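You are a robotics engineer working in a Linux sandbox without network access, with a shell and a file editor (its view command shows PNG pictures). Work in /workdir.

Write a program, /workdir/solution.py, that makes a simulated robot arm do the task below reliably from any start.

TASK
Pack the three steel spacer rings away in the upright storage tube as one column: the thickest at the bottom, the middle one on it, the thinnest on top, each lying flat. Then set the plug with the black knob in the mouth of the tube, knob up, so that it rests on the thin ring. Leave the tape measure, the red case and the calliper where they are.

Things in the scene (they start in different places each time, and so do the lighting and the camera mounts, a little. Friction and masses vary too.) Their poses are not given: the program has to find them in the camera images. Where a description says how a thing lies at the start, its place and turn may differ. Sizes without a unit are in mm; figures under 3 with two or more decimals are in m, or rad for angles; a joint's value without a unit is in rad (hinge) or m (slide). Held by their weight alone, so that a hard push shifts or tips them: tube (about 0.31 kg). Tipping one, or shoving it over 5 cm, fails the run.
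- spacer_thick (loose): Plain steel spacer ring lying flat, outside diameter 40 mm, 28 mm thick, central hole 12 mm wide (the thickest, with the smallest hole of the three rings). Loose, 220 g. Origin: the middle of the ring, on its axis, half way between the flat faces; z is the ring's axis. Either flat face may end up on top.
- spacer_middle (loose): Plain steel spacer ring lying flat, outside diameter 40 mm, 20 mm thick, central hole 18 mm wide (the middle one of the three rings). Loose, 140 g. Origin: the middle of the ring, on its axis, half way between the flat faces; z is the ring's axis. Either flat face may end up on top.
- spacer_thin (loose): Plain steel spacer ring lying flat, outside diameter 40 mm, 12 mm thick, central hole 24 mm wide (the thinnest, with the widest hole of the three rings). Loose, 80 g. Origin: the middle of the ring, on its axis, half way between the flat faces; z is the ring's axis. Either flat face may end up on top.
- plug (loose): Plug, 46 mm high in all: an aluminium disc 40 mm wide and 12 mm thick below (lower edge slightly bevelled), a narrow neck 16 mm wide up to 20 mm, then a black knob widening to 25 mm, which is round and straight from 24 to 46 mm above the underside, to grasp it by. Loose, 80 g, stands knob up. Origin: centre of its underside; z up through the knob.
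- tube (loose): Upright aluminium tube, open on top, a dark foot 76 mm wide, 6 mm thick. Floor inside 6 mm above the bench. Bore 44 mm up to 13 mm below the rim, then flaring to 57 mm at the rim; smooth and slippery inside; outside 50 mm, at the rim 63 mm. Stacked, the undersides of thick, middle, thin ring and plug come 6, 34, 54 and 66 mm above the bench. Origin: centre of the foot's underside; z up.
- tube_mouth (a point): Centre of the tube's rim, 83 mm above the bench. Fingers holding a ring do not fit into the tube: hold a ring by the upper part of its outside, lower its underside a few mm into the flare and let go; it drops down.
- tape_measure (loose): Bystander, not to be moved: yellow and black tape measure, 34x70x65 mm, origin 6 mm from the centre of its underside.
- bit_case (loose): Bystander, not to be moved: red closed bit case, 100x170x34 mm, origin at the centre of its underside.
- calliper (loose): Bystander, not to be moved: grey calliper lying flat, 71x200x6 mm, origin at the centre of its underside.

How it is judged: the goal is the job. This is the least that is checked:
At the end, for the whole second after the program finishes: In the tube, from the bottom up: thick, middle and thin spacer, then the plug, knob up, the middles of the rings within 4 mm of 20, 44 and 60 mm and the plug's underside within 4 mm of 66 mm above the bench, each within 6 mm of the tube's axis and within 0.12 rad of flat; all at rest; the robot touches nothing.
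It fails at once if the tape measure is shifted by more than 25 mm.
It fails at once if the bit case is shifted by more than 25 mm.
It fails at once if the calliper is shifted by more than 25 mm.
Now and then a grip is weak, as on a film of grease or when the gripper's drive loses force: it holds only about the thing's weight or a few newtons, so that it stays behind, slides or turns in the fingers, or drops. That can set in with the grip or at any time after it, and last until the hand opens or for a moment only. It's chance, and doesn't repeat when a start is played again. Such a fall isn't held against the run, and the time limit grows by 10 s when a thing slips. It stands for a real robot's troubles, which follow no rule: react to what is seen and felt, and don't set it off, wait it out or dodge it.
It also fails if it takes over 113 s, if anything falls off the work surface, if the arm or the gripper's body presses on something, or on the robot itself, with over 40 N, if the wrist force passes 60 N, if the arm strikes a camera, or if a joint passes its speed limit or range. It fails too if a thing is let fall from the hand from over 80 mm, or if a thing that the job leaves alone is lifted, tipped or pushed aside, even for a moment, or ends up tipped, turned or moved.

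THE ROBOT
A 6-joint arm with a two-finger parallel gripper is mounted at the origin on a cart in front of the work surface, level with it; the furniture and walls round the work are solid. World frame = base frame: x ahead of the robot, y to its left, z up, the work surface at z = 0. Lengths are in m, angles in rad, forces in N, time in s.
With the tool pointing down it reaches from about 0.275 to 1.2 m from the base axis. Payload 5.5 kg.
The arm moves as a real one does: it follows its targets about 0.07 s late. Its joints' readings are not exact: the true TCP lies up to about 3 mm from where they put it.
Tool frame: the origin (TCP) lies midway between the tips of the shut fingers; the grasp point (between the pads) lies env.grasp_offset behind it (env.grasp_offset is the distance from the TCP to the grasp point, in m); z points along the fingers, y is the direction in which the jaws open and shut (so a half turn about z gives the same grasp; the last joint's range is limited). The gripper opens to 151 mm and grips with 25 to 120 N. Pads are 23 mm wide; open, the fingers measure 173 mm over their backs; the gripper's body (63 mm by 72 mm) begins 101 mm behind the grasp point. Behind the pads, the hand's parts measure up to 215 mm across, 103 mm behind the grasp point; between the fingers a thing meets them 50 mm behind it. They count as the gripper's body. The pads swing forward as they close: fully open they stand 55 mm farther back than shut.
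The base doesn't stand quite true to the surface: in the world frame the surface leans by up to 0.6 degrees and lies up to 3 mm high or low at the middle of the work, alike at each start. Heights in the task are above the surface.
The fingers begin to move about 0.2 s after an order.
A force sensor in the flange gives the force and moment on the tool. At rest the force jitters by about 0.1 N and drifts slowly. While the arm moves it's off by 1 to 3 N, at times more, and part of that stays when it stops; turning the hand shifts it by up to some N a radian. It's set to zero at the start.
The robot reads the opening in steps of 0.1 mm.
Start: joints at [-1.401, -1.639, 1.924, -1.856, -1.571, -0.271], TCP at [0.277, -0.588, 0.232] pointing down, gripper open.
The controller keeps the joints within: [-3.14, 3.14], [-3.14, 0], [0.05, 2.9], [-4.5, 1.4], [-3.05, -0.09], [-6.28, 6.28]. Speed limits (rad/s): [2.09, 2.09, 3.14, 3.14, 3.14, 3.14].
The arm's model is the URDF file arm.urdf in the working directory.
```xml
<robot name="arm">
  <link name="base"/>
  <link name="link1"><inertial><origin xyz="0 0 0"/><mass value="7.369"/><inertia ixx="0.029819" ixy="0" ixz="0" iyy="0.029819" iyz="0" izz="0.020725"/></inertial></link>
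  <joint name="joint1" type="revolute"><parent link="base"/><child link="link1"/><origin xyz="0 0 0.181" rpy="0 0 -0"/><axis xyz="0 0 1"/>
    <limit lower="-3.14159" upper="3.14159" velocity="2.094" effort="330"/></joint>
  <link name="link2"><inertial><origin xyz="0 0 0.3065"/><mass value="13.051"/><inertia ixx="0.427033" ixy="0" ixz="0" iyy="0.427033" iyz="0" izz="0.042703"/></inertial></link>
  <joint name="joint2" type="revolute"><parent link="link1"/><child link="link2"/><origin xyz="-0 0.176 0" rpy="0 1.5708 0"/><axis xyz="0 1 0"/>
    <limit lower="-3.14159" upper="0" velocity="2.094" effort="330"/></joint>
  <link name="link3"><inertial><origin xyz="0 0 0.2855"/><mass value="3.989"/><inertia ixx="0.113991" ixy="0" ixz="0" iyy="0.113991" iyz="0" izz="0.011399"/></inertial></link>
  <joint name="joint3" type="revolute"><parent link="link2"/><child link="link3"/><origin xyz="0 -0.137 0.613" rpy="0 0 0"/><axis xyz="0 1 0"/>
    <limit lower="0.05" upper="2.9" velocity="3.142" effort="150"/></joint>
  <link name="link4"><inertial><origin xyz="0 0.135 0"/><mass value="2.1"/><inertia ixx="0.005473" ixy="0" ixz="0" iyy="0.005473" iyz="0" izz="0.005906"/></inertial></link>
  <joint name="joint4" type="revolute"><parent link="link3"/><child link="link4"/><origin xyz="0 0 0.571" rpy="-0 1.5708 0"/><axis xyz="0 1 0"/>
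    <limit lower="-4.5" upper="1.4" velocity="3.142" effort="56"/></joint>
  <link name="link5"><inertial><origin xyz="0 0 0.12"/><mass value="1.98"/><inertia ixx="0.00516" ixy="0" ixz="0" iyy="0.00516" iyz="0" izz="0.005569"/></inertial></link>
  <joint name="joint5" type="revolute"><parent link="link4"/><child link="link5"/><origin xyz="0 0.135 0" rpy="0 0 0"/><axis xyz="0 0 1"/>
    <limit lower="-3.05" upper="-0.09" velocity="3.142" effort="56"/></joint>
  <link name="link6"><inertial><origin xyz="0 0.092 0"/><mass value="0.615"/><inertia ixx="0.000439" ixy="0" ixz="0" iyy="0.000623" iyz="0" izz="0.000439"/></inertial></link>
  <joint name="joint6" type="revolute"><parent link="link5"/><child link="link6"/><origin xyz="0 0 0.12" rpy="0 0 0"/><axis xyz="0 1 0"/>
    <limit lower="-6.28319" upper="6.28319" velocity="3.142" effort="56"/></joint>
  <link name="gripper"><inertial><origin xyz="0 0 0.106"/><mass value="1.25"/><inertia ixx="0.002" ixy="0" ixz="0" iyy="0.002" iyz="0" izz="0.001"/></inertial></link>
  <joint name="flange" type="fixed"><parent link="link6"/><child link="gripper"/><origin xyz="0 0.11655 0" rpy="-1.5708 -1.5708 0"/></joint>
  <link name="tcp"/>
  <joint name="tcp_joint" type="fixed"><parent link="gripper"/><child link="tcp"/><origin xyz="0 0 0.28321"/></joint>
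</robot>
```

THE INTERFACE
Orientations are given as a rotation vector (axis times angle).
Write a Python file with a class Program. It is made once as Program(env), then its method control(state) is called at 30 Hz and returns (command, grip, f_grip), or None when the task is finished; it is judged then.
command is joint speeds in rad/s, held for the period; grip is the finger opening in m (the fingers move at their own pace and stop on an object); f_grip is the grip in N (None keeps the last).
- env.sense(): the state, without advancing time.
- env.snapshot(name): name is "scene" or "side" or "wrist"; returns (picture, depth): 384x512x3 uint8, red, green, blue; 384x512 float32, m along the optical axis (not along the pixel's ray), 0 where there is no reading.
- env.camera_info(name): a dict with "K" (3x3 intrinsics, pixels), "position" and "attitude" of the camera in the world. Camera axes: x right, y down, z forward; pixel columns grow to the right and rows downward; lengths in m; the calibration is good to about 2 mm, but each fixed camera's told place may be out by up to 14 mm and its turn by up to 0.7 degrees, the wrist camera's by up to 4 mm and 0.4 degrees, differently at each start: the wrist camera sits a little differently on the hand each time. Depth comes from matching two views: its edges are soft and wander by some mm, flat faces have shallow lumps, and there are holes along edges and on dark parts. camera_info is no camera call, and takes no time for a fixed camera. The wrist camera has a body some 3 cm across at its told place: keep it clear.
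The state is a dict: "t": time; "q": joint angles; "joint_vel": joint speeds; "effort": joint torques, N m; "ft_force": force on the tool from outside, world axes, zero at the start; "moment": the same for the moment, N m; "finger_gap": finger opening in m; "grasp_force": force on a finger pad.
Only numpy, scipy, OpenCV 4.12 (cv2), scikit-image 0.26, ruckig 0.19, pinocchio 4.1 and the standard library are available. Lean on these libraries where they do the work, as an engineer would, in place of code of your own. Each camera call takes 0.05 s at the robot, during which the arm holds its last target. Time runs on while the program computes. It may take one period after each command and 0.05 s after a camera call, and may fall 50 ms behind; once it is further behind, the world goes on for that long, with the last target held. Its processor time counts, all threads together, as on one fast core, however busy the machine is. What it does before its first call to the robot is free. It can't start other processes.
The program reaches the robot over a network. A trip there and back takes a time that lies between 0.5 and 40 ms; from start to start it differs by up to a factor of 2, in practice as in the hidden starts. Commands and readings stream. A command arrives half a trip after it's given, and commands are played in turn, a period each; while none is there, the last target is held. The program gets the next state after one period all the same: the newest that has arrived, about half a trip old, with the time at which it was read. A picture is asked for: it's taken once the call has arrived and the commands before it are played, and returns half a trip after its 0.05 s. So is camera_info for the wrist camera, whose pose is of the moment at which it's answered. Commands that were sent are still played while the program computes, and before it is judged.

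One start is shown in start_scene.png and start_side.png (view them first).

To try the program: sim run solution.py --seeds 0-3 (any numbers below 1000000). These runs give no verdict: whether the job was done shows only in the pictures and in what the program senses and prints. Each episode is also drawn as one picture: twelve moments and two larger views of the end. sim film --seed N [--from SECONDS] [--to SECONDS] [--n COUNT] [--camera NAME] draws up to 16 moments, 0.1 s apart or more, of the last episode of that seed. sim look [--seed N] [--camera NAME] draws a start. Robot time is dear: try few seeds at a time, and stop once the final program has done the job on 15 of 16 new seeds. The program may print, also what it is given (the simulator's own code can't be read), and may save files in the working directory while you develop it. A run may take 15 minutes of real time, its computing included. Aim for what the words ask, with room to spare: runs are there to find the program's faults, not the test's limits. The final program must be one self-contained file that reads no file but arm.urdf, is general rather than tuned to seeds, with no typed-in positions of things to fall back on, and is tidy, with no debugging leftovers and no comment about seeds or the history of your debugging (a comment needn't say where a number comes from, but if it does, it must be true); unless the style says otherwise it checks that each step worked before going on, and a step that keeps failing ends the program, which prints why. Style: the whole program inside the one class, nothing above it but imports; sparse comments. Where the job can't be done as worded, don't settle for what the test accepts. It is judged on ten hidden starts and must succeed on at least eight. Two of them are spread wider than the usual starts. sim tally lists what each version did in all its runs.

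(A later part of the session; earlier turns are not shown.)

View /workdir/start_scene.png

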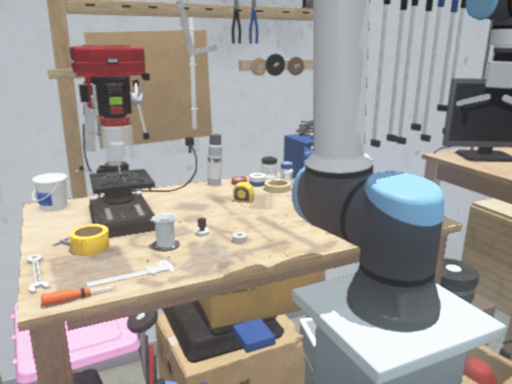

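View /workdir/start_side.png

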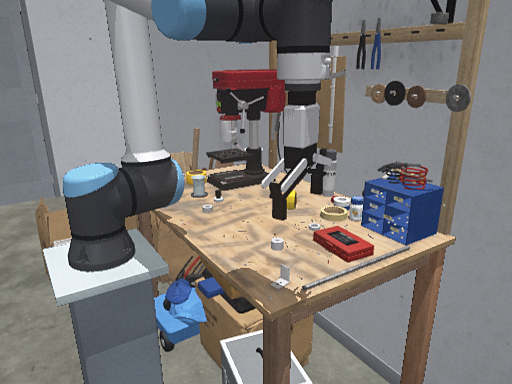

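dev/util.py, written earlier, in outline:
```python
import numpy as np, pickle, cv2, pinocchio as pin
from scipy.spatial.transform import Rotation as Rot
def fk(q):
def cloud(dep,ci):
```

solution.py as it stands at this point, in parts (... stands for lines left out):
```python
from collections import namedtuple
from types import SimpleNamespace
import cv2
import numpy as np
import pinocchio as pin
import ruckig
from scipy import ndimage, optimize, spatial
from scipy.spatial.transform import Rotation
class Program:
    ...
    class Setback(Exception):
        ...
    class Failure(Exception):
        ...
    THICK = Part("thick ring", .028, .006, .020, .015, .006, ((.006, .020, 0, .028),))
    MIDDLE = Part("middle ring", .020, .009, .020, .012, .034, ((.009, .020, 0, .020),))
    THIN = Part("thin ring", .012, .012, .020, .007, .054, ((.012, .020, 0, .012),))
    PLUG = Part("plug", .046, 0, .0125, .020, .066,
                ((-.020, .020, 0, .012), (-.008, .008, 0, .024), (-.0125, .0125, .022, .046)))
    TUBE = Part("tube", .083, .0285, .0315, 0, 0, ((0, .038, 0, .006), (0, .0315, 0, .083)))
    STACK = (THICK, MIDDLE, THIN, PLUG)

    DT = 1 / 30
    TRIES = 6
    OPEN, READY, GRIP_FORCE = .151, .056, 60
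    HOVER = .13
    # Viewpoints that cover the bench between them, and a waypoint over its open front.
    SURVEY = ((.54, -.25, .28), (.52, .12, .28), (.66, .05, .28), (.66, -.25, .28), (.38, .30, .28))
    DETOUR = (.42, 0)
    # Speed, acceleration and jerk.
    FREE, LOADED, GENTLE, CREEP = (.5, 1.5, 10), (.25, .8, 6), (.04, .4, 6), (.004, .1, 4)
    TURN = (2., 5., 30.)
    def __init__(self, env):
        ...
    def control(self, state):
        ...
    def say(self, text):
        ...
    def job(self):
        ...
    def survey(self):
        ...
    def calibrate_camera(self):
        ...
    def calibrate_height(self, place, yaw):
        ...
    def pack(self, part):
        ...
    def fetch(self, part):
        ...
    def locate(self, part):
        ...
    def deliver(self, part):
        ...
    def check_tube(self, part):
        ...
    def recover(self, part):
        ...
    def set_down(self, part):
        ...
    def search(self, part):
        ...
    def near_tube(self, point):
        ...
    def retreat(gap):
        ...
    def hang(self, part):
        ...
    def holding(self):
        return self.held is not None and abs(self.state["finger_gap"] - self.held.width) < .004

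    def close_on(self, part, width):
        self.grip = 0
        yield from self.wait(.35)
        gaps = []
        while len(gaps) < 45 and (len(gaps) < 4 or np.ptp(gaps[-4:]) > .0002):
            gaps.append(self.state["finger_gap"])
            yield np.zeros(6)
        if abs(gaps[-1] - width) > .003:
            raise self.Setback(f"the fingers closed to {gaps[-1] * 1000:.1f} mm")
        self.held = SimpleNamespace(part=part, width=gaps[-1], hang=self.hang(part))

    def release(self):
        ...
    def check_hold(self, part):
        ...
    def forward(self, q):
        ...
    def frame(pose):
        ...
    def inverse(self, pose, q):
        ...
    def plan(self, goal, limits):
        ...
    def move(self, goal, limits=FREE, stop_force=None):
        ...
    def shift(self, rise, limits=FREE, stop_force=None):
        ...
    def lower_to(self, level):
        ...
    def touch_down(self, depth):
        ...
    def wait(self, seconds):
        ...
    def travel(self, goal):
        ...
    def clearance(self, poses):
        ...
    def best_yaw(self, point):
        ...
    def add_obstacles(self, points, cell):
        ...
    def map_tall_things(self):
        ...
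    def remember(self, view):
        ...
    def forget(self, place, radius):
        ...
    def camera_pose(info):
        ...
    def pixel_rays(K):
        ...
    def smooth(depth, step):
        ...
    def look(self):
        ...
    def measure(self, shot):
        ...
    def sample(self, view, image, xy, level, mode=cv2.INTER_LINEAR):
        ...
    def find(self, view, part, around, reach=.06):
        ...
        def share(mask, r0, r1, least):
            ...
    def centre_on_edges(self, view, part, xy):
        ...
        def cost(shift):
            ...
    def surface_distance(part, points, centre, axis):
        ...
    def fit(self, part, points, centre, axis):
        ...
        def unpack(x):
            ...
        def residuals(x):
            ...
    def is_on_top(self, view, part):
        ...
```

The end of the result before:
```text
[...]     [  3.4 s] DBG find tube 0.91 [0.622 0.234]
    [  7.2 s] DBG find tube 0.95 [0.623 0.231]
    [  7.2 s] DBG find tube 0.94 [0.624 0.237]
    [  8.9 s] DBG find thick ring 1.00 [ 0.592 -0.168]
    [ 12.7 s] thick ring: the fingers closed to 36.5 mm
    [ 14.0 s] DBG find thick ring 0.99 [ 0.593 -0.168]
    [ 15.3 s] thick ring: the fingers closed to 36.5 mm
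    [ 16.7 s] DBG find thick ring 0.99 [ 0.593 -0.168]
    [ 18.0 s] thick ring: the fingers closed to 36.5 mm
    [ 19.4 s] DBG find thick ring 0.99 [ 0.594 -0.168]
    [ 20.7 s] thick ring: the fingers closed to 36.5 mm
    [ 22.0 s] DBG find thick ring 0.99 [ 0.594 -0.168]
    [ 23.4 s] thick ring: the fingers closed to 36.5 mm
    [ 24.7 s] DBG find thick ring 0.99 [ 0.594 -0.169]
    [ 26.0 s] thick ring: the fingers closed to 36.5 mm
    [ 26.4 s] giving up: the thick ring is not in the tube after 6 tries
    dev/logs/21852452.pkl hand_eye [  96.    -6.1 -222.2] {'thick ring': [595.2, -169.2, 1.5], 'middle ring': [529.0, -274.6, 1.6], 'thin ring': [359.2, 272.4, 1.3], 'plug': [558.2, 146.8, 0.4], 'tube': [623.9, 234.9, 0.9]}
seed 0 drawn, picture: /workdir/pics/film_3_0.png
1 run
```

```bash
cd /workdir/dev; cat > t.py <<'E'
from util import *
import sys
d=pickle.load(open('logs/%s.pkl'%sys.argv[1],'rb'));a,b=map(float,sys.argv[2:4]);k=int(sys.argv[4]) if len(sys.argv)>4 else 1
for st,p,g in d['tr'][::k]:
    if a<=st['t']<=b: print('%.2f'%st['t'],(fk(st['q']).translation*1e3).round(1),'yaw %.2f'%p[3],'cmd %.0f gap %.1f F %.1f'%(g*1e3,st['finger_gap']*1e3,st['grasp_force']),st['ft_force'].round(1))
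E
python3 t.py 21852452 10 13.2 2
```

```text
10.02 [ 594.2 -167.6    2.9] yaw -3.14 cmd 56 gap 56.0 F 0.0 [  3.4 -10.2   0.7]
10.08 [ 594.2 -167.6    2.7] yaw -3.14 cmd 56 gap 56.0 F 0.0 [ 3.8 -9.8  0.5]
10.15 [ 594.2 -167.6    2.5] yaw -3.14 cmd 56 gap 56.0 F 0.0 [ 3.9 -9.8  0.5]
10.22 [ 594.2 -167.6    2.2] yaw -3.14 cmd 56 gap 56.0 F 0.0 [  3.7 -10.    0.5]
10.28 [ 594.2 -167.6    1.9] yaw -3.14 cmd 56 gap 56.0 F 0.0 [  4.1 -10.    0.4]
10.35 [ 594.2 -167.6    1.7] yaw -3.14 cmd 56 gap 56.0 F 0.0 [  3.9 -10.3   0.4]
10.42 [ 594.2 -167.6    1.4] yaw -3.14 cmd 56 gap 56.0 F 0.0 [  3.7 -10.    0.7]
10.48 [ 594.2 -167.6    1.1] yaw -3.14 cmd 56 gap 56.0 F 0.0 [ 4.1 -9.8  0.5]
10.55 [ 594.2 -167.6    0.9] yaw -3.14 cmd 56 gap 56.0 F 0.0 [ 3.9 -9.7  0.4]
10.62 [ 594.2 -167.6    0.6] yaw -3.14 cmd 56 gap 56.0 F 0.0 [ 3.8 -9.8  0.6]
10.68 [ 5.942e+02 -1.676e+02  3.000e-01] yaw -3.14 cmd 56 gap 56.0 F 0.0 [ 4.1 -9.8  0.6]
10.75 [ 5.942e+02 -1.676e+02  1.000e-01] yaw -3.14 cmd 56 gap 56.0 F 0.0 [ 3.6 -9.8  0.6]
10.82 [ 5.942e+02 -1.676e+02 -2.000e-01] yaw -3.14 cmd 56 gap 56.0 F 0.0 [ 3.7 -9.9  0.5]
10.88 [ 5.942e+02 -1.676e+02 -5.000e-01] yaw -3.14 cmd 56 gap 56.0 F 0.0 [ 3.7 -9.7  0.9]
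10.95 [ 594.2 -167.6   -0.7] yaw -3.14 cmd 56 gap 56.0 F 0.0 [ 3.9 -9.7  0.4]
11.02 [ 594.2 -167.6   -1. ] yaw -3.14 cmd 56 gap 56.0 F 0.0 [ 3.9 -9.8  0.3]
11.08 [ 594.2 -167.6   -1.3] yaw -3.14 cmd 56 gap 56.0 F 0.0 [  3.8 -10.    0. ]
11.15 [ 594.2 -167.6   -1.5] yaw -3.14 cmd 56 gap 56.0 F 0.0 [ 3.6 -9.8 -0.1]
11.22 [ 594.2 -167.6   -1.8] yaw -3.14 cmd 56 gap 56.0 F 0.0 [ 3.3 -9.6 -0.4]
11.28 [ 594.2 -167.6   -2.1] yaw -3.14 cmd 56 gap 56.0 F 0.0 [  3.5 -10.   -0.1]
11.35 [ 594.2 -167.6   -2.3] yaw -3.14 cmd 56 gap 56.0 F 0.0 [ 3.3 -9.8 -0.1]
11.42 [ 594.2 -167.6   -2.6] yaw -3.14 cmd 56 gap 56.0 F 0.0 [  3.3 -10.2  -0.1]
11.48 [ 594.2 -167.6   -2.9] yaw -3.14 cmd 56 gap 56.0 F 0.0 [ 3.4 -9.7 -0.4]
11.55 [ 594.2 -167.6   -3.1] yaw -3.14 cmd 56 gap 56.0 F 0.0 [ 3.7 -9.5  0. ]
11.62 [ 594.2 -167.6   -3.4] yaw -3.14 cmd 56 gap 56.0 F 1.7 [ 2.5 -9.4  3.1]
11.68 [ 594.3 -167.7   -3.5] yaw -3.14 cmd 56 gap 56.0 F 5.6 [-1.3 -7.  11.5]
11.75 [ 594.3 -167.7   -3.5] yaw -3.14 cmd 56 gap 56.0 F 5.5 [-1.4 -6.9 11. ]
11.82 [ 594.2 -167.6   -3.3] yaw -3.14 cmd 56 gap 56.0 F 0.1 [ 3.6 -9.7 -0.2]
11.88 [ 594.2 -167.6   -3.1] yaw -3.14 cmd 56 gap 56.0 F 0.0 [ 3.7 -9.8 -0.2]
11.95 [ 594.1 -167.5   -2.7] yaw -3.14 cmd 56 gap 56.0 F 0.0 [ 4.3 -9.9 -1.4]
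12.02 [ 5.939e+02 -1.674e+02 -3.000e-01] yaw -3.14 cmd 56 gap 56.0 F 0.0 [  3.7 -10.5  -2.2]
12.08 [ 594.  -167.5    4.5] yaw -3.14 cmd 56 gap 56.0 F 0.0 [ 4.  -9.6 -0.5]
12.15 [ 594.2 -167.6    9.4] yaw -3.14 cmd 56 gap 56.0 F 0.0 [  4.6 -10.    0.4]
12.22 [ 594.5 -167.8   11.9] yaw -3.14 cmd 0 gap 56.0 F 0.0 [ 3.7 -9.7  0.4]
12.28 [ 594.4 -167.7   12.3] yaw -3.14 cmd 0 gap 56.0 F 0.0 [ 3.6 -9.6 -0.5]
12.35 [ 594.3 -167.6   12.2] yaw -3.14 cmd 0 gap 56.0 F 0.0 [ 3.7 -9.4 -0.6]
12.42 [ 594.2 -167.6   12.1] yaw -3.14 cmd 0 gap 54.5 F 0.0 [ 3.4 -9.5 -0.7]
12.48 [ 594.2 -167.6   12.1] yaw -3.14 cmd 0 gap 44.4 F 0.0 [ 3.6 -9.4 -0.4]
12.55 [ 594.7 -167.9   12.7] yaw -3.14 cmd 0 gap 36.5 F 60.9 [  6.3 -10.1   8.1]
12.62 [ 594.9 -167.9   12.7] yaw -3.14 cmd 0 gap 36.5 F 61.4 [ 2.9 -8.6  9.6]
12.68 [ 594.9 -167.9   12.7] yaw -3.14 cmd 0 gap 36.5 F 61.4 [ 2.9 -8.5  9.4]
12.75 [ 594.9 -167.9   12.8] yaw -3.14 cmd 56 gap 36.5 F 61.4 [ 2.7 -8.7  9.6]
12.82 [ 594.9 -167.9   12.7] yaw -3.14 cmd 56 gap 36.5 F 61.4 [ 2.8 -8.6  9.3]
12.88 [ 594.9 -167.9   12.7] yaw -3.14 cmd 56 gap 36.5 F 61.4 [ 2.9 -8.5  9.5]
12.95 [ 594.4 -167.7   12.4] yaw -3.14 cmd 56 gap 42.7 F 0.0 [ 3.4 -9.7 -0.3]
13.02 [ 594.2 -167.6   12.1] yaw -3.14 cmd 56 gap 53.4 F 0.0 [ 4.1 -9.7 -0.1]
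13.08 [ 594.2 -167.6   12.1] yaw -3.14 cmd 56 gap 55.9 F 0.0 [ 4.  -9.8  0.1]
13.15 [ 594.2 -167.6   12.1] yaw -3.14 cmd 56 gap 56.0 F 0.0 [ 4.1 -9.8 -0.2]
```

```bash
cd /workdir; python3 - <<'E'
s=open('solution.py').read()
s=s.replace(".151, .056, 60",".151, .056, 45")
s=s.replace("if abs(gaps[-1] - width) > .003:","if not -.006 < gaps[-1] - width < .002:  # the fingers give a little under load")
s=s.replace("width=gaps[-1], hang","width=width, hang")
s=s.replace("""abs(self.state["finger_gap"] - self.held.width) < .004""","""self.state["finger_gap"] > self.held.width - .007""")
open('solution.py','w').write(s)
E
cat solution.py dev/wrap.txt > dev/run.py; sim run dev/run.py --seeds 0
```

```text
seed 0: ran (47.66 s, 0.92 s of it while the program computed)
  peaks (forces smoothed over 0.04 s; joint_speed as a share of its limit): {'wrist_N': 14.71, 'joint_speed': 0.68}
  printed:
    [  1.5 s] DBG find thick ring 0.94 [ 0.592 -0.168]
    [  1.5 s] DBG find middle ring 0.93 [ 0.53  -0.274]
    [  3.4 s] DBG find thick ring 0.97 [ 0.594 -0.166]
    [  3.4 s] DBG find thin ring 0.98 [0.36  0.272]
    [  3.4 s] DBG find plug 0.93 [0.556 0.148]
    [  3.4 s] DBG find tube 0.92 [0.622 0.234]
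    [  7.2 s] DBG find tube 0.96 [0.623 0.231]
    [  7.2 s] DBG find tube 0.95 [0.625 0.237]
    [  8.9 s] DBG find thick ring 0.99 [ 0.592 -0.168]
    [ 13.4 s] DBG hold [ 0.7 -0.2 -0.4] [ 0.008 -0.008  1.   ] 0.99 2837 gap 0.0372 f 46.1
    [ 16.4 s] DBG hold [ 0.7 -0.1 -0.4] [0.005 0.006 1.   ] 0.98 2787 gap 0.0372 f 46.1
    [ 19.1 s] DBG find tube 0.96 [0.622 0.235]
    [ 19.1 s] DBG top 0.034 596 0.99 -0.0
    [ 19.1 s] thick ring is seated
    [ 21.0 s] DBG find middle ring 0.99 [ 0.531 -0.276]
    [ 23.1 s] DBG hold [-0.   0.4 -0.6] [0.015 0.011 1.   ] 0.99 2280 gap 0.0369 f 46.0
    [ 26.7 s] DBG hold [ 0.4  0.3 -0.4] [ 0.013 -0.001  1.   ] 1.00 2220 gap 0.0369 f 46.0
    [ 29.2 s] DBG find tube 0.95 [0.623 0.234]
    [ 29.2 s] DBG top 0.054000000000000006 689 1.00 0.1
    [ 29.2 s] middle ring is seated
    [ 30.6 s] DBG find thin ring 1.00 [0.362 0.271]
    [ 32.7 s] DBG hold [ 0.4  0.5 -0.6] [0.005 0.003 1.   ] 0.99 1480 gap 0.0364 f 45.9
    [ 35.3 s] DBG hold [ 0.   0.6 -0.7] [0.006 0.005 1.   ] 0.99 1352 gap 0.0364 f 46.0
    [ 37.8 s] DBG find tube 0.96 [0.623 0.234]
    [ 37.8 s] DBG top 0.066 509 1.00 -0.0
    [ 37.8 s] thin ring is seated
    [ 38.8 s] DBG find plug 1.00 [0.559 0.147]
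    [ 40.9 s] DBG hold [ 0.4  1.5 -0.3] [0.003 0.018 1.   ] 0.99 1576 gap 0.0217 f 45.2
    [ 42.4 s] DBG hold [ 0.5  1.7 -0.3] [0.021 0.003 1.   ] 1.00 1557 gap 0.0217 f 45.2
    [ 46.3 s] DBG find tube 0.11 [0.671 0.216]
    [ 46.3 s] DBG top 0.112 520 0.94 0.2
    [ 46.3 s] DBG top 0.078 389 0.90 -0.1
    [ 46.3 s] plug is seated
    [ 46.3 s] done: the column is packed
    dev/logs/21866707.pkl hand_eye [  96.    -6.1 -222.2] {'thick ring': [623.9, 234.9, 0.8], 'middle ring': [623.3, 235.3, 0.7], 'thin ring': [623.3, 235.1, 0.7], 'plug': [623.3, 234.9, 0.7], 'tube': [623.3, 234.9, 0.7]}
seed 0 drawn, picture: /workdir/pics/film_4_0.png
1 run
```

View /workdir/pics/film_4_0.png

```bash
cd /workdir; cat > dev/v.py <<'E'
from util import *
import sys
d=pickle.load(open('logs/%s.pkl'%sys.argv[1],'rb'));a,b=map(float,sys.argv[2:4]);crop=len(sys.argv)>4
ims=[]
for e in d['log']:
    if a<=e['t']<=b:
        p=e['pose'];T=pin.SE3(pin.rpy.rpyToMatrix(np.pi,p[4],p[3]),p[:3])*pin.SE3(e['he'])
        P=cloud(e['dep'],dict(K=d['K'],position=T.translation,attitude=pin.log3(T.rotation)))
        h=cv2.applyColorMap(np.clip((P[...,2]+.01)/.13*255,0,255).astype(np.uint8),cv2.COLORMAP_TURBO);h[e['dep']==0]=0
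        r=e['rgb'][...,::-1].copy()
        if crop: r,h=[cv2.resize(x[90:282,134:390],None,fx=2,fy=2) for x in (r,h)]
        cv2.putText(r,'%.1f'%e['t'],(5,20),0,.7,(0,255,0),2);ims.append(np.hstack([r,h]))
if len(ims)%2: ims.append(ims[0]*0)
cv2.imwrite('a.png',np.vstack([np.hstack(ims[i:i+2]) for i in range(0,len(ims),2)]))
E
cd dev; python3 v.py 21866707 32 50 c
```

View /workdir/dev/a.png

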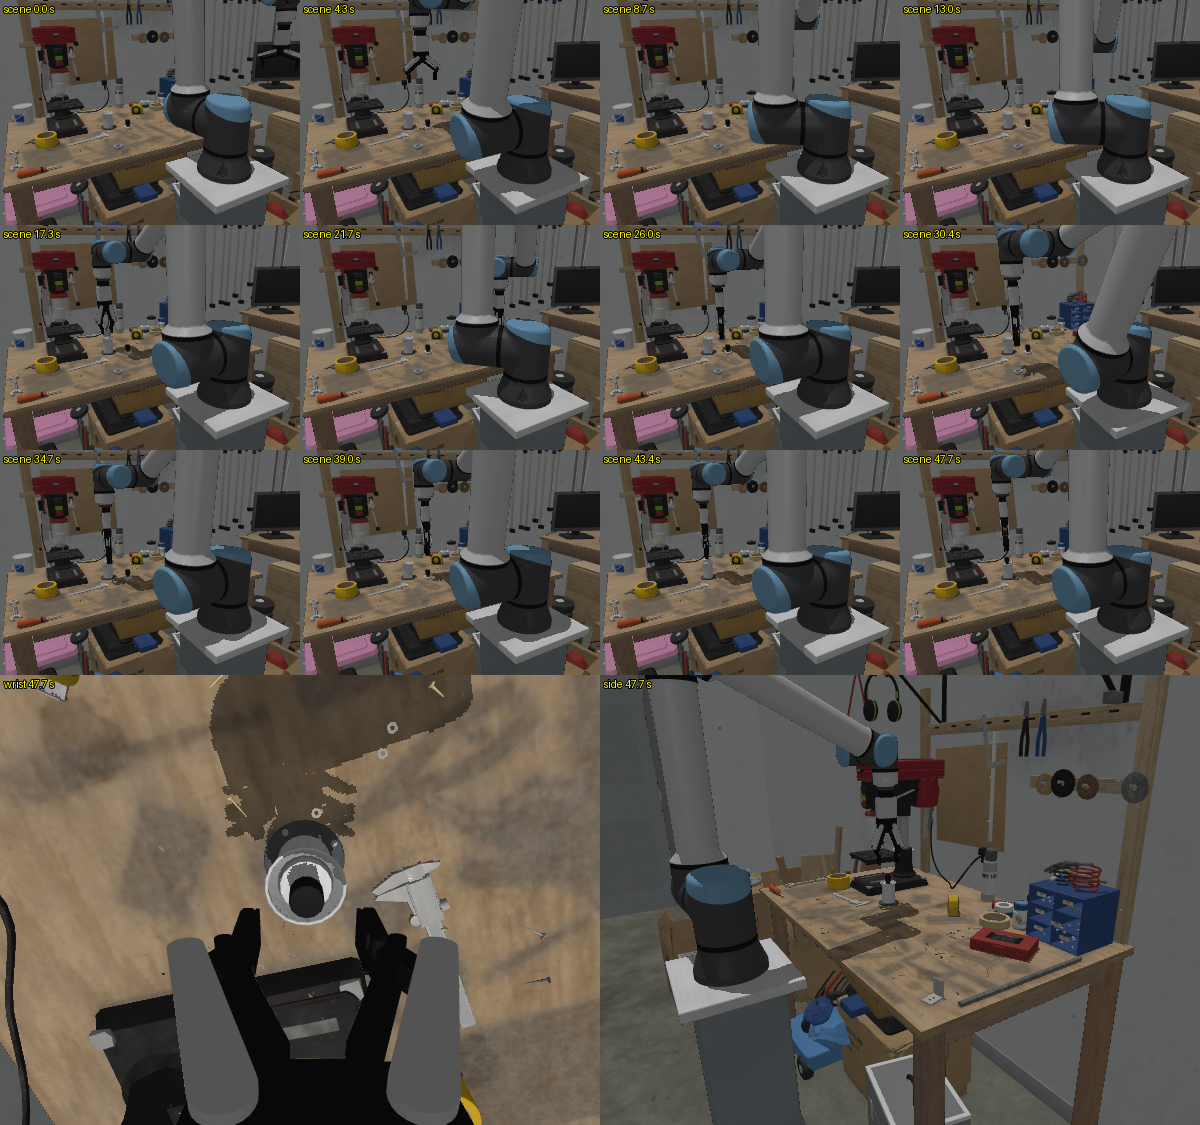

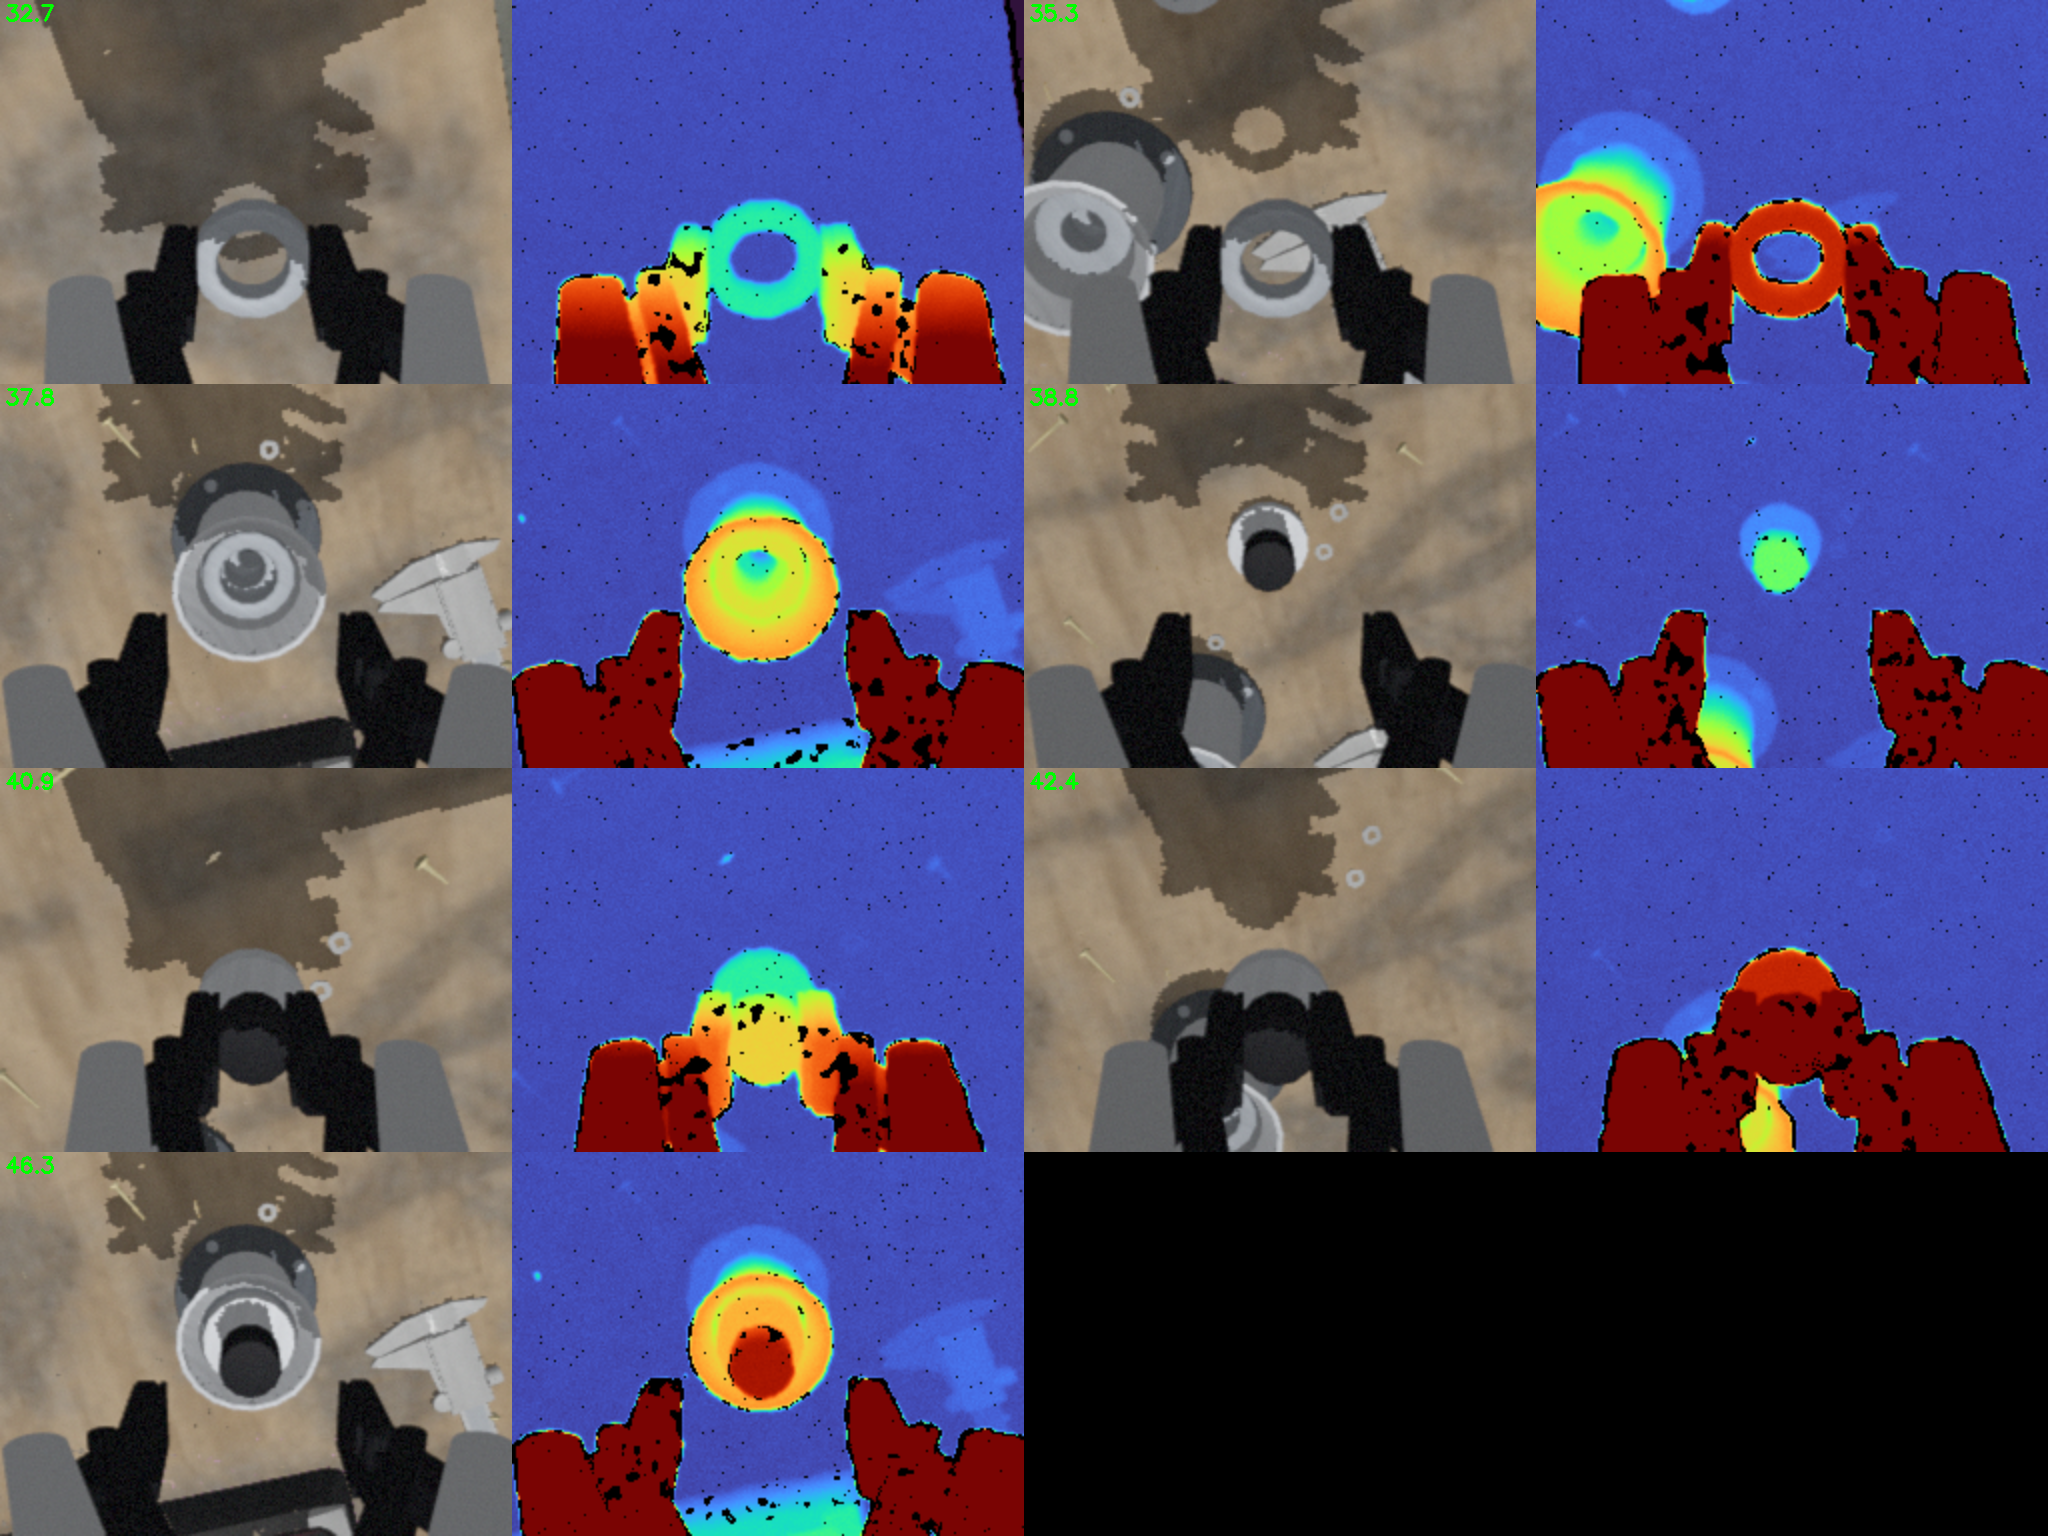

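```bash
cd /workdir; sim run dev/run.py --seeds 1-6 > dev/o1.txt; grep -vE 'DBG find .* (0.9|1.00)|DBG top .* (0.9.|1.00) |is seated' dev/o1.txt
```

```text
seed 1: ran (49.41 s, 0.91 s of it while the program computed)
  peaks (forces smoothed over 0.04 s; joint_speed as a share of its limit): {'wrist_N': 13.78, 'joint_speed': 0.64}
  printed:
    [  1.5 s] DBG find tube 0.87 [ 0.596 -0.084]
    [  3.3 s] DBG find tube 0.87 [ 0.598 -0.082]
    [ 13.7 s] DBG hold [-0.6 -0.3 -0.8] [ 0.005 -0.01   1.   ] 0.99 2767 gap 0.0371 f 46.1
    [ 16.6 s] DBG hold [-0.5 -0.3 -0.8] [ 0.004 -0.011  1.   ] 0.98 2712 gap 0.0371 f 46.1
    [ 22.7 s] DBG hold [-0.4 -0.6 -0.7] [ 0.007 -0.009  1.   ] 1.00 2232 gap 0.0370 f 46.0
    [ 25.3 s] DBG hold [-0.4 -0.6 -0.7] [0.003 0.003 1.   ] 0.99 2175 gap 0.0370 f 46.0
    [ 31.0 s] thin ring: it slipped out of the fingers
    [ 34.3 s] DBG hold [-0.3  0.2 -0.5] [-0.003 -0.005  1.   ] 0.98 1473 gap 0.0364 f 45.9
    [ 36.2 s] DBG hold [-0.4  0.  -0.4] [0.005 0.003 1.   ] 0.99 1367 gap 0.0364 f 45.9
    [ 42.0 s] DBG hold [-0.8 -1.3 -0.5] [-0.004  0.007  1.   ] 0.99 1604 gap 0.0217 f 45.2
    [ 44.1 s] DBG hold [-0.6 -1.1 -0.7] [ 0.004 -0.005  1.   ] 0.98 1456 gap 0.0217 f 45.2
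    [ 48.0 s] DBG find tube 0.12 [ 0.651 -0.092]
    [ 48.0 s] DBG top 0.078 397 0.87 -0.4
    [ 48.0 s] done: the column is packed
    dev/logs/21887827.pkl hand_eye [  95.2   -1.7 -222.4] {'middle ring': [599.3, -83.5, 1.2], 'tube': [599.5, -83.5, 1.3], 'thick ring': [598.7, -86.1, 1.3], 'thin ring': [599.3, -83.3, 1.2], 'plug': [599.5, -83.5, 1.3]}
seed 2: ran (41.33 s, 0.71 s of it while the program computed)
  peaks (forces smoothed over 0.04 s; joint_speed as a share of its limit): {'wrist_N': 17.38, 'joint_speed': 0.7}
  printed:
    [  3.3 s] DBG find tube 0.84 [0.482 0.214]
    [ 13.2 s] DBG hold [-0.1 -0.3 -0.8] [0.003 0.002 1.   ] 0.99 2763 gap 0.0371 f 46.1
    [ 15.5 s] DBG hold [-0.4 -0.3 -0.8] [-0.001 -0.007  1.   ] 0.98 2691 gap 0.0371 f 46.1
    [ 21.7 s] DBG hold [-0.4 -0.4 -0.7] [0.007 0.011 1.   ] 0.99 2195 gap 0.0369 f 46.0
    [ 24.3 s] DBG hold [-0.7 -0.2 -0.7] [-0.     0.009  1.   ] 0.97 2160 gap 0.0369 f 46.0
    [ 30.9 s] DBG hold [-0.4 -0.5 -0.9] [-0.002 -0.004  1.   ] 0.99 1437 gap 0.0364 f 45.9
    [ 34.1 s] DBG hold [-0.1 -0.6 -0.8] [ 0.003 -0.001  1.   ] 0.99 1313 gap 0.0364 f 46.0
    [ 39.9 s] DBG hold [-2.  -3.2 -0.6] [ 0.006 -0.002  1.   ] 0.98 1489 gap 0.0217 f 45.2
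    [ 39.9 s] plug: it has shifted in the fingers
    [ 39.9 s] giving up: todo set_down
    dev/logs/21881459.pkl hand_eye [  96.8   -4.2 -223. ] {'thick ring': [482.0, 218.3, 0.6], 'middle ring': [475.6, 218.9, 0.5], 'thin ring': [475.6, 218.9, 0.5], 'plug': [690.8, 175.6, 0.9], 'tube': [475.6, 218.9, 0.5]}
seed 3: ran (44.26 s, 1.1 s of it while the program computed)
  peaks (forces smoothed over 0.04 s; joint_speed as a share of its limit): {'wrist_N': 14.09, 'joint_speed': 0.62}
  printed:
    [  1.5 s] DBG find tube 0.86 [ 0.478 -0.006]
    [  3.5 s] DBG find tube 0.87 [ 0.478 -0.004]
    [ 13.6 s] DBG hold [-0.4 -0.8 -0.1] [0.009 0.004 1.   ] 0.99 2775 gap 0.0372 f 46.0
    [ 16.2 s] DBG hold [-0.6 -0.5 -0.1] [ 0.018 -0.003  1.   ] 0.99 2764 gap 0.0372 f 46.0
    [ 22.0 s] DBG hold [-0.2 -0.3 -0.1] [0.005 0.008 1.   ] 0.99 2261 gap 0.0370 f 46.0
    [ 23.8 s] DBG hold [-0.2 -0.2 -0.1] [-0.008  0.004  1.   ] 0.99 2232 gap 0.0370 f 46.0
    [ 29.6 s] DBG hold [-0.4 -0.6 -0.2] [0.009 0.008 1.   ] 0.99 1480 gap 0.0364 f 45.9
    [ 31.8 s] DBG hold [-0.5 -0.6 -0.1] [0.005 0.01  1.   ] 0.98 1402 gap 0.0364 f 45.9
    [ 37.3 s] DBG hold [-0.2 -1.5 -0. ] [-0.005  0.012  1.   ] 0.98 1558 gap 0.0217 f 45.2
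    [ 39.2 s] DBG hold [-0.4 -1.4  0. ] [0.012 0.009 1.   ] 0.99 1470 gap 0.0217 f 45.2
    [ 42.9 s] DBG find tube 0.12 [0.529 0.006]
    [ 42.9 s] DBG top 0.078 403 0.81 -0.2
    [ 42.9 s] done: the column is packed
    dev/logs/21883057.pkl hand_eye [  93.6   -4.7 -222.8] {'thick ring': [477.5, -3.9, 0.9], 'plug': [479.1, -4.3, 0.9], 'tube': [479.1, -4.3, 0.9], 'middle ring': [479.1, -4.3, 0.9], 'thin ring': [479.1, -4.5, 0.9]}
seed 4: ran (39.53 s, 1.15 s of it while the program computed)
  peaks (forces smoothed over 0.04 s; joint_speed as a share of its limit): {'wrist_N': 15.75, 'joint_speed': 0.65}
  printed:
    [  1.5 s] DBG find middle ring 0.50 [0.712 0.002]
    [ 14.1 s] DBG hold [-0.4 -0.2 -0.5] [0.014 0.002 1.   ] 0.99 2681 gap 0.0371 f 46.1
    [ 16.4 s] DBG hold [-0.4 -0.1 -0.5] [0.006 0.003 1.   ] 0.99 2610 gap 0.0371 f 46.1
    [ 22.4 s] DBG hold [-0.1 -0.4 -0.5] [0.005 0.004 1.   ] 0.99 2199 gap 0.0369 f 46.2
    [ 24.2 s] DBG hold [-0.1 -0.5 -0.5] [ 0.002 -0.002  1.   ] 0.99 2084 gap 0.0369 f 46.2
    [ 30.1 s] DBG hold [-0.3 -0.  -0.6] [0.003 0.004 1.   ] 0.98 1455 gap 0.0364 f 46.0
    [ 32.3 s] DBG hold [-0.2 -0.3 -0.6] [ 0.007 -0.001  1.   ] 1.00 1330 gap 0.0364 f 46.0
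    [ 38.2 s] DBG hold [-3.4 -3.  -0.3] [0.002 0.004 1.   ] 0.98 1472 gap 0.0217 f 45.2
    [ 38.2 s] plug: it has shifted in the fingers
    [ 38.2 s] giving up: todo set_down
    dev/logs/21882715.pkl hand_eye [  93.3   -4.5 -226.7] {'thick ring': [698.5, 90.6, 1.1], 'thin ring': [696.3, 91.6, 0.9], 'plug': [422.0, 227.0, 0.5], 'middle ring': [696.3, 91.6, 1.0], 'tube': [696.1, 91.6, 0.9]}
seed 5: ran (47.33 s, 0.66 s of it while the program computed)
  peaks (forces smoothed over 0.04 s; joint_speed as a share of its limit): {'wrist_N': 14.37, 'joint_speed': 0.62}
  printed:
    [  1.5 s] DBG find tube 0.87 [ 0.456 -0.174]
    [  3.2 s] DBG find plug 0.72 [ 0.686 -0.11 ]
    [  3.2 s] DBG find tube 0.84 [ 0.454 -0.172]
    [ 12.9 s] DBG hold [ 0.1 -0.5 -0.7] [ 0.016 -0.002  1.   ] 0.99 2746 gap 0.0372 f 46.0
    [ 15.6 s] DBG hold [ 0.2 -0.1 -0.7] [0.004 0.016 1.   ] 0.99 2702 gap 0.0372 f 46.0
    [ 21.7 s] DBG hold [-0.  -0.5 -0.6] [0.015 0.014 1.   ] 0.97 2224 gap 0.0369 f 46.0
    [ 24.1 s] DBG hold [ 0.1 -0.3 -0.7] [0.017 0.013 1.   ] 0.99 2130 gap 0.0369 f 46.0
    [ 30.4 s] DBG hold [-0.1 -0.1 -0.7] [0.007 0.01  1.   ] 0.97 1480 gap 0.0364 f 46.0
    [ 33.5 s] DBG hold [-0.  -0.  -0.7] [0.012 0.01  1.   ] 0.99 1388 gap 0.0364 f 46.0
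    [ 39.5 s] DBG hold [ 0.2 -1.2 -0.6] [0.017 0.002 1.   ] 0.99 1514 gap 0.0217 f 45.2
    [ 42.0 s] DBG hold [ 0.1 -1.2 -0.5] [0.017 0.004 1.   ] 0.99 1397 gap 0.0217 f 45.2
    [ 45.9 s] DBG find tube 0.12 [ 0.492 -0.138]
    [ 45.9 s] done: the column is packed
    dev/logs/21899244.pkl hand_eye [  91.4   -4.9 -225.1] {'middle ring': [450.9, -170.5, 1.4], 'plug': [451.1, -170.5, 1.4], 'tube': [451.1, -170.5, 1.4], 'thick ring': [451.1, -172.3, 1.5], 'thin ring': [450.9, -170.5, 1.4]}
seed 6: ran (55.48 s, 1.97 s of it while the program computed)
  peaks (forces smoothed over 0.04 s; joint_speed as a share of its limit): {'wrist_N': 13.93, 'joint_speed': 0.7}
  printed:
    [  3.4 s] DBG find plug 0.72 [ 0.396 -0.154]
    [  4.8 s] DBG find tube 0.63 [0.326 0.328]
    [  8.8 s] DBG find tube 0.89 [0.324 0.33 ]
    [ 19.0 s] DBG hold [ 0.2 -0.1 -0.1] [0.004 0.007 1.   ] 0.99 2862 gap 0.0371 f 46.0
    [ 21.6 s] DBG hold [0.2 0.1 0. ] [0.007 0.001 1.   ] 0.98 2831 gap 0.0371 f 46.0
    [ 27.7 s] DBG hold [-0.1  0.2 -0. ] [0.003 0.005 1.   ] 0.99 2344 gap 0.0370 f 46.0
    [ 30.5 s] DBG hold [ 0.  0. -0.] [0.007 0.008 1.   ] 0.99 2295 gap 0.0370 f 46.0
    [ 36.9 s] DBG hold [ 0.   0.1 -0.2] [ 0.008 -0.     1.   ] 0.99 1549 gap 0.0364 f 46.0
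    [ 40.4 s] DBG hold [-0.  -0.2 -0.1] [0.016 0.007 1.   ] 1.00 1416 gap 0.0364 f 46.0
    [ 46.9 s] DBG hold [-1.2 -1.   0.1] [ 0.014 -0.003  1.   ] 0.98 1492 gap 0.0217 f 45.2
    [ 50.4 s] DBG hold [-1.2 -1.1  0.2] [ 0.011 -0.001  1.   ] 0.98 1487 gap 0.0217 f 45.2
    [ 54.1 s] DBG find tube 0.11 [0.364 0.299]
    [ 54.1 s] DBG top 0.078 461 0.78 -0.2
    [ 54.1 s] done: the column is packed
    dev/logs/21902361.pkl hand_eye [  94.    -5.7 -221.7] {'thick ring': [323.7, 331.3, 0.5], 'thin ring': [321.5, 329.3, 0.3], 'plug': [321.5, 329.3, 0.4], 'middle ring': [321.5, 329.1, 0.4], 'tube': [321.5, 329.3, 0.4]}
seed 1 drawn, picture: /workdir/pics/film_10_1.png
seed 2 drawn, picture: /workdir/pics/film_10_2.png
seed 3 drawn, picture: /workdir/pics/film_10_3.png
seed 4 drawn, picture: /workdir/pics/film_10_4.png
seed 5 drawn, picture: /workdir/pics/film_10_5.png
seed 6 drawn, picture: /workdir/pics/film_10_6.png
6 run
```

```bash
cd /workdir/dev; cat > off.py <<'E'
from util import *
import sys,os,importlib.util
os.chdir('/workdir');sys.path.insert(0,'/workdir')
from solution import Program as P
def load(n):
    d=pickle.load(open('dev/logs/%s.pkl'%n,'rb'));s=P.__new__(P);s.K=d['K'];s.rays=P.pixel_rays(s.K);s.state={'t':0};s.obstacles=d['obs'];s.held=None
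    s.places={}
    return s,d
def view(s,e,he=None):
    s.hand_eye=pin.SE3(e['he'] if he is None else he);s.pose=e['pose'];s.state={'t':e['t']}
    s.places={p:e['places'][p.name] for p in P.STACK+(P.TUBE,) if p.name in e['places']}
    return s.measure((e['rgb'],e['dep'],P.frame(e['pose'])))
E
cat > d.py <<'E'
from off import *
for n in ('21881459','21887827'):
    s,d=load(n);s.say=lambda t:0
    for e in d['log']:
        v=view(s,e,d['log'][-1]['he']);p,sc=s.find(v,P.TUBE,d['log'][-1]['places']['tube'])
        if p is not None: print('%.1f'%e['t'],e['held'],(p*1e3).round(1),round(sc,2))
E
python3 d.py; python3 t.py 21881459 15.8 18 1; cd ..; sim film --seed 2 --from 16.6 --to 18.1 --n 16 --camera wrist
```

```text
3.3 None [481.6 218.3   0.5] 0.86
5.3 None [482.  218.3   0.6] 0.94
7.7 None [482.  218.3   0.6] 0.93
15.5 thick ring [482.2 218.3   0.5] 0.99
18.2 None [475.6 218.9   0.5] 0.94
24.3 middle ring [476.  219.1   0.6] 0.96
26.9 None [475.6 218.9   0.5] 0.95
34.1 thin ring [4.758e+02 2.189e+02 2.000e-01] 0.99
36.5 None [475.6 218.9   0.5] 0.96
37.9 None [478.6 218.1   1.4] 0.91
1.5 None [597.7 -85.7   0.9] 0.9
3.3 None [598.9 -86.9   1.5] 0.87
5.4 None [598.7 -86.1   1.4] 0.96
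7.8 None [598.7 -86.1   1.3] 0.95
19.2 None [599.3 -83.5   1.2] 0.95
25.3 middle ring [599.5 -83.3   1.2] 0.99
27.8 None [599.3 -83.3   1.2] 0.97
36.2 thin ring [599.3 -83.1   1.6] 0.78
38.6 None [599.5 -83.5   1.3] 0.98
15.82 [492.9 145.8 105.8] yaw 1.05 cmd 0 gap 37.1 F 46.1 [-1.4  1.3 -2.1]
15.85 [492.7 147.4 105.8] yaw 1.05 cmd 0 gap 37.1 F 46.1 [-1.5  0.8 -1.8]
15.88 [492.3 149.8 105.9] yaw 1.05 cmd 0 gap 37.1 F 46.1 [-1.   0.5 -2. ]
15.92 [491.8 153.1 105.9] yaw 1.05 cmd 0 gap 37.1 F 46.1 [-1.3  1.1 -2.1]
15.95 [491.2 157.2 106. ] yaw 1.05 cmd 0 gap 37.1 F 46.1 [-0.3 -0.3 -1.9]
15.98 [490.5 162.2 106. ] yaw 1.05 cmd 0 gap 37.1 F 46.1 [-0.9 -0.2 -2.3]
16.02 [489.6 167.8 106.1] yaw 1.05 cmd 0 gap 37.1 F 46.1 [-1.1 -0.2 -1.9]
16.05 [488.7 173.8 106.1] yaw 1.05 cmd 0 gap 37.1 F 46.1 [-1.5  1.1 -2.2]
16.08 [487.7 180.1 106.1] yaw 1.05 cmd 0 gap 37.1 F 46.1 [-1.6  2.  -2.3]
16.12 [486.7 186.5 106.2] yaw 1.05 cmd 0 gap 37.1 F 46.1 [-2.2  2.2 -2.6]
16.15 [485.8 192.7 106.3] yaw 1.05 cmd 0 gap 37.1 F 46.1 [-2.   1.8 -2.9]
16.18 [484.9 198.5 106.4] yaw 1.05 cmd 0 gap 37.1 F 46.1 [-1.8  3.1 -2.4]
16.22 [484.  203.6 106.4] yaw 1.05 cmd 0 gap 37.1 F 46.1 [-1.8  2.4 -2.2]
16.25 [483.4 208.1 106.5] yaw 1.05 cmd 0 gap 37.1 F 46.1 [-1.6  3.2 -2.3]
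16.28 [482.8 211.7 106.6] yaw 1.05 cmd 0 gap 37.1 F 46.1 [-1.2  3.2 -2.5]
16.32 [482.3 214.4 106.6] yaw 1.05 cmd 0 gap 37.1 F 46.1 [-1.8  3.6 -2.2]
16.35 [482.  216.3 106.6] yaw 1.05 cmd 0 gap 37.1 F 46.1 [-1.2  3.2 -2. ]
16.38 [481.9 217.5 106.6] yaw 1.05 cmd 0 gap 37.1 F 46.1 [-1.9  2.6 -2.2]
16.42 [481.8 218.1 106.6] yaw 1.05 cmd 0 gap 37.1 F 46.1 [-1.5  2.4 -2.4]
16.45 [481.7 218.3 106.6] yaw 1.05 cmd 0 gap 37.1 F 46.1 [-1.5  2.2 -2.7]
16.48 [481.7 218.4 106.5] yaw 1.05 cmd 0 gap 37.1 F 46.1 [-1.4  1.9 -2.3]
16.52 [481.8 218.4 106.4] yaw 1.05 cmd 0 gap 37.1 F 46.1 [-1.3  1.7 -2. ]
16.55 [481.9 218.4 106. ] yaw 1.05 cmd 0 gap 37.1 F 46.1 [-1.   1.6 -1.7]
16.58 [481.9 218.3 105.3] yaw 1.05 cmd 0 gap 37.1 F 46.1 [-1.5  2.  -1.6]
16.62 [481.9 218.3 104.2] yaw 1.05 cmd 0 gap 37.1 F 46.1 [-2.   2.3 -2.2]
16.65 [481.9 218.3 103. ] yaw 1.05 cmd 0 gap 37.1 F 46.1 [-1.4  1.8 -2.1]
16.68 [481.9 218.3 101.6] yaw 1.05 cmd 0 gap 37.1 F 46.1 [-1.9  1.8 -2.7]
16.72 [481.8 218.3 100.3] yaw 1.05 cmd 0 gap 37.1 F 46.1 [-1.6  1.5 -2.3]
16.75 [481.8 218.3  98.9] yaw 1.05 cmd 0 gap 37.1 F 46.1 [-2.   1.4 -2. ]
16.78 [481.8 218.3  97.6] yaw 1.05 cmd 0 gap 37.1 F 46.1 [-2.1  1.2 -2.4]
16.82 [481.8 218.3  96.2] yaw 1.05 cmd 0 gap 37.1 F 46.1 [-2.1  1.4 -2. ]
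16.85 [481.8 218.3  94.9] yaw 1.05 cmd 0 gap 37.1 F 46.1 [-1.5  1.5 -2. ]
16.88 [481.8 218.3  93.6] yaw 1.05 cmd 0 gap 37.1 F 46.1 [-1.9  1.4 -1.6]
16.92 [481.8 218.3  92.3] yaw 1.05 cmd 0 gap 37.1 F 46.1 [-1.4  1.3 -1.2]
16.95 [481.8 218.3  90.9] yaw 1.05 cmd 0 gap 37.1 F 46.1 [-1.4  1.5 -1.9]
16.98 [481.8 218.3  89.6] yaw 1.05 cmd 0 gap 37.1 F 46.1 [-1.4  1.8 -2.8]
17.02 [481.8 218.3  88.3] yaw 1.05 cmd 0 gap 37.1 F 46.1 [-0.9  2.1 -2.4]
17.05 [481.8 218.3  87. ] yaw 1.05 cmd 0 gap 37.1 F 46.1 [-1.5  2.  -2.3]
17.08 [481.8 218.3  85.7] yaw 1.05 cmd 0 gap 37.1 F 46.1 [-1.5  2.7 -2.2]
17.12 [481.7 218.3  84.5] yaw 1.05 cmd 0 gap 37.1 F 46.1 [-1.4  2.7 -2.7]
17.15 [481.7 218.3  83.6] yaw 1.05 cmd 0 gap 37.1 F 46.1 [-2.1  2.2 -3.1]
17.18 [481.6 218.3  83. ] yaw 1.05 cmd 54 gap 37.1 F 46.1 [-2.3  1.8 -3.1]
17.22 [481.6 218.3  82.7] yaw 1.05 cmd 54 gap 37.1 F 46.1 [-1.8  2.1 -2.7]
17.25 [481.6 218.3  82.7] yaw 1.05 cmd 54 gap 37.1 F 46.1 [-1.6  2.1 -2.6]
17.28 [481.7 218.3  82.7] yaw 1.05 cmd 54 gap 37.1 F 46.1 [-1.8  1.9 -2.3]
17.32 [481.7 218.3  82.7] yaw 1.05 cmd 54 gap 37.1 F 46.1 [-1.8  2.1 -2.4]
17.35 [481.8 218.3  82.8] yaw 1.05 cmd 54 gap 37.1 F 46.1 [-1.6  2.3 -2.2]
17.38 [481.8 218.3  82.8] yaw 1.05 cmd 54 gap 37.7 F 35.3 [-2.   2.1 -2.3]
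17.42 [481.8 218.3  82.8] yaw 1.05 cmd 54 gap 42.1 F 0.0 [-1.9  2.2  0. ]
17.45 [481.9 218.3  82.9] yaw 1.05 cmd 54 gap 47.4 F 0.0 [-1.6  2.1 -0.1]
17.48 [482.  218.3  83. ] yaw 1.05 cmd 54 gap 52.5 F 0.0 [-1.6  2.2 -0.2]
17.52 [482.  218.3  83. ] yaw 1.05 cmd 56 gap 53.9 F 0.0 [-1.6  2.   0.1]
17.55 [482.  218.3  83. ] yaw 1.05 cmd 56 gap 54.0 F 0.0 [-1.8  2.1 -0.4]
17.58 [482.  218.3  83.1] yaw 1.05 cmd 56 gap 54.0 F 0.0 [-1.6  1.9 -0.4]
17.62 [481.9 218.3  83.2] yaw 1.05 cmd 56 gap 54.0 F 0.0 [-1.5  1.9 -0.7]
17.65 [481.8 218.3  83.9] yaw 1.05 cmd 56 gap 54.0 F 0.0 [-1.3  1.8 -1.3]
17.68 [481.7 218.3  85.2] yaw 1.05 cmd 56 gap 54.0 F 0.0 [-1.7  1.9 -2.4]
17.72 [481.6 218.2  87.4] yaw 1.05 cmd 56 gap 54.6 F 0.0 [-1.7  1.7 -2.5]
17.75 [481.5 218.2  90.7] yaw 1.05 cmd 56 gap 55.8 F 0.0 [-2.   1.8 -3.4]
17.78 [481.5 218.2  95.1] yaw 1.05 cmd 56 gap 56.0 F 0.0 [-2.5  2.1 -2. ]
17.82 [481.6 218.2 100.1] yaw 1.05 cmd 56 gap 56.0 F 0.0 [-0.9  2.  -1.1]
17.85 [481.7 218.3 105.6] yaw 1.05 cmd 56 gap 56.0 F 0.0 [-1.8  2.2  0. ]
17.88 [481.9 218.3 111.1] yaw 1.05 cmd 56 gap 56.0 F 0.0 [-1.5  2.  -0.3]
17.92 [482.  218.3 116.4] yaw 1.05 cmd 56 gap 56.0 F 0.0 [-1.5  1.2  0.6]
17.95 [482.2 218.3 121.2] yaw 1.05 cmd 56 gap 56.0 F 0.0 [-1.8  1.8  1.2]
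17.98 [482.3 218.3 125.1] yaw 1.05 cmd 56 gap 56.0 F 0.0 [-1.8  2.6  2.1]
picture: /workdir/pics/part_0_2.png
```

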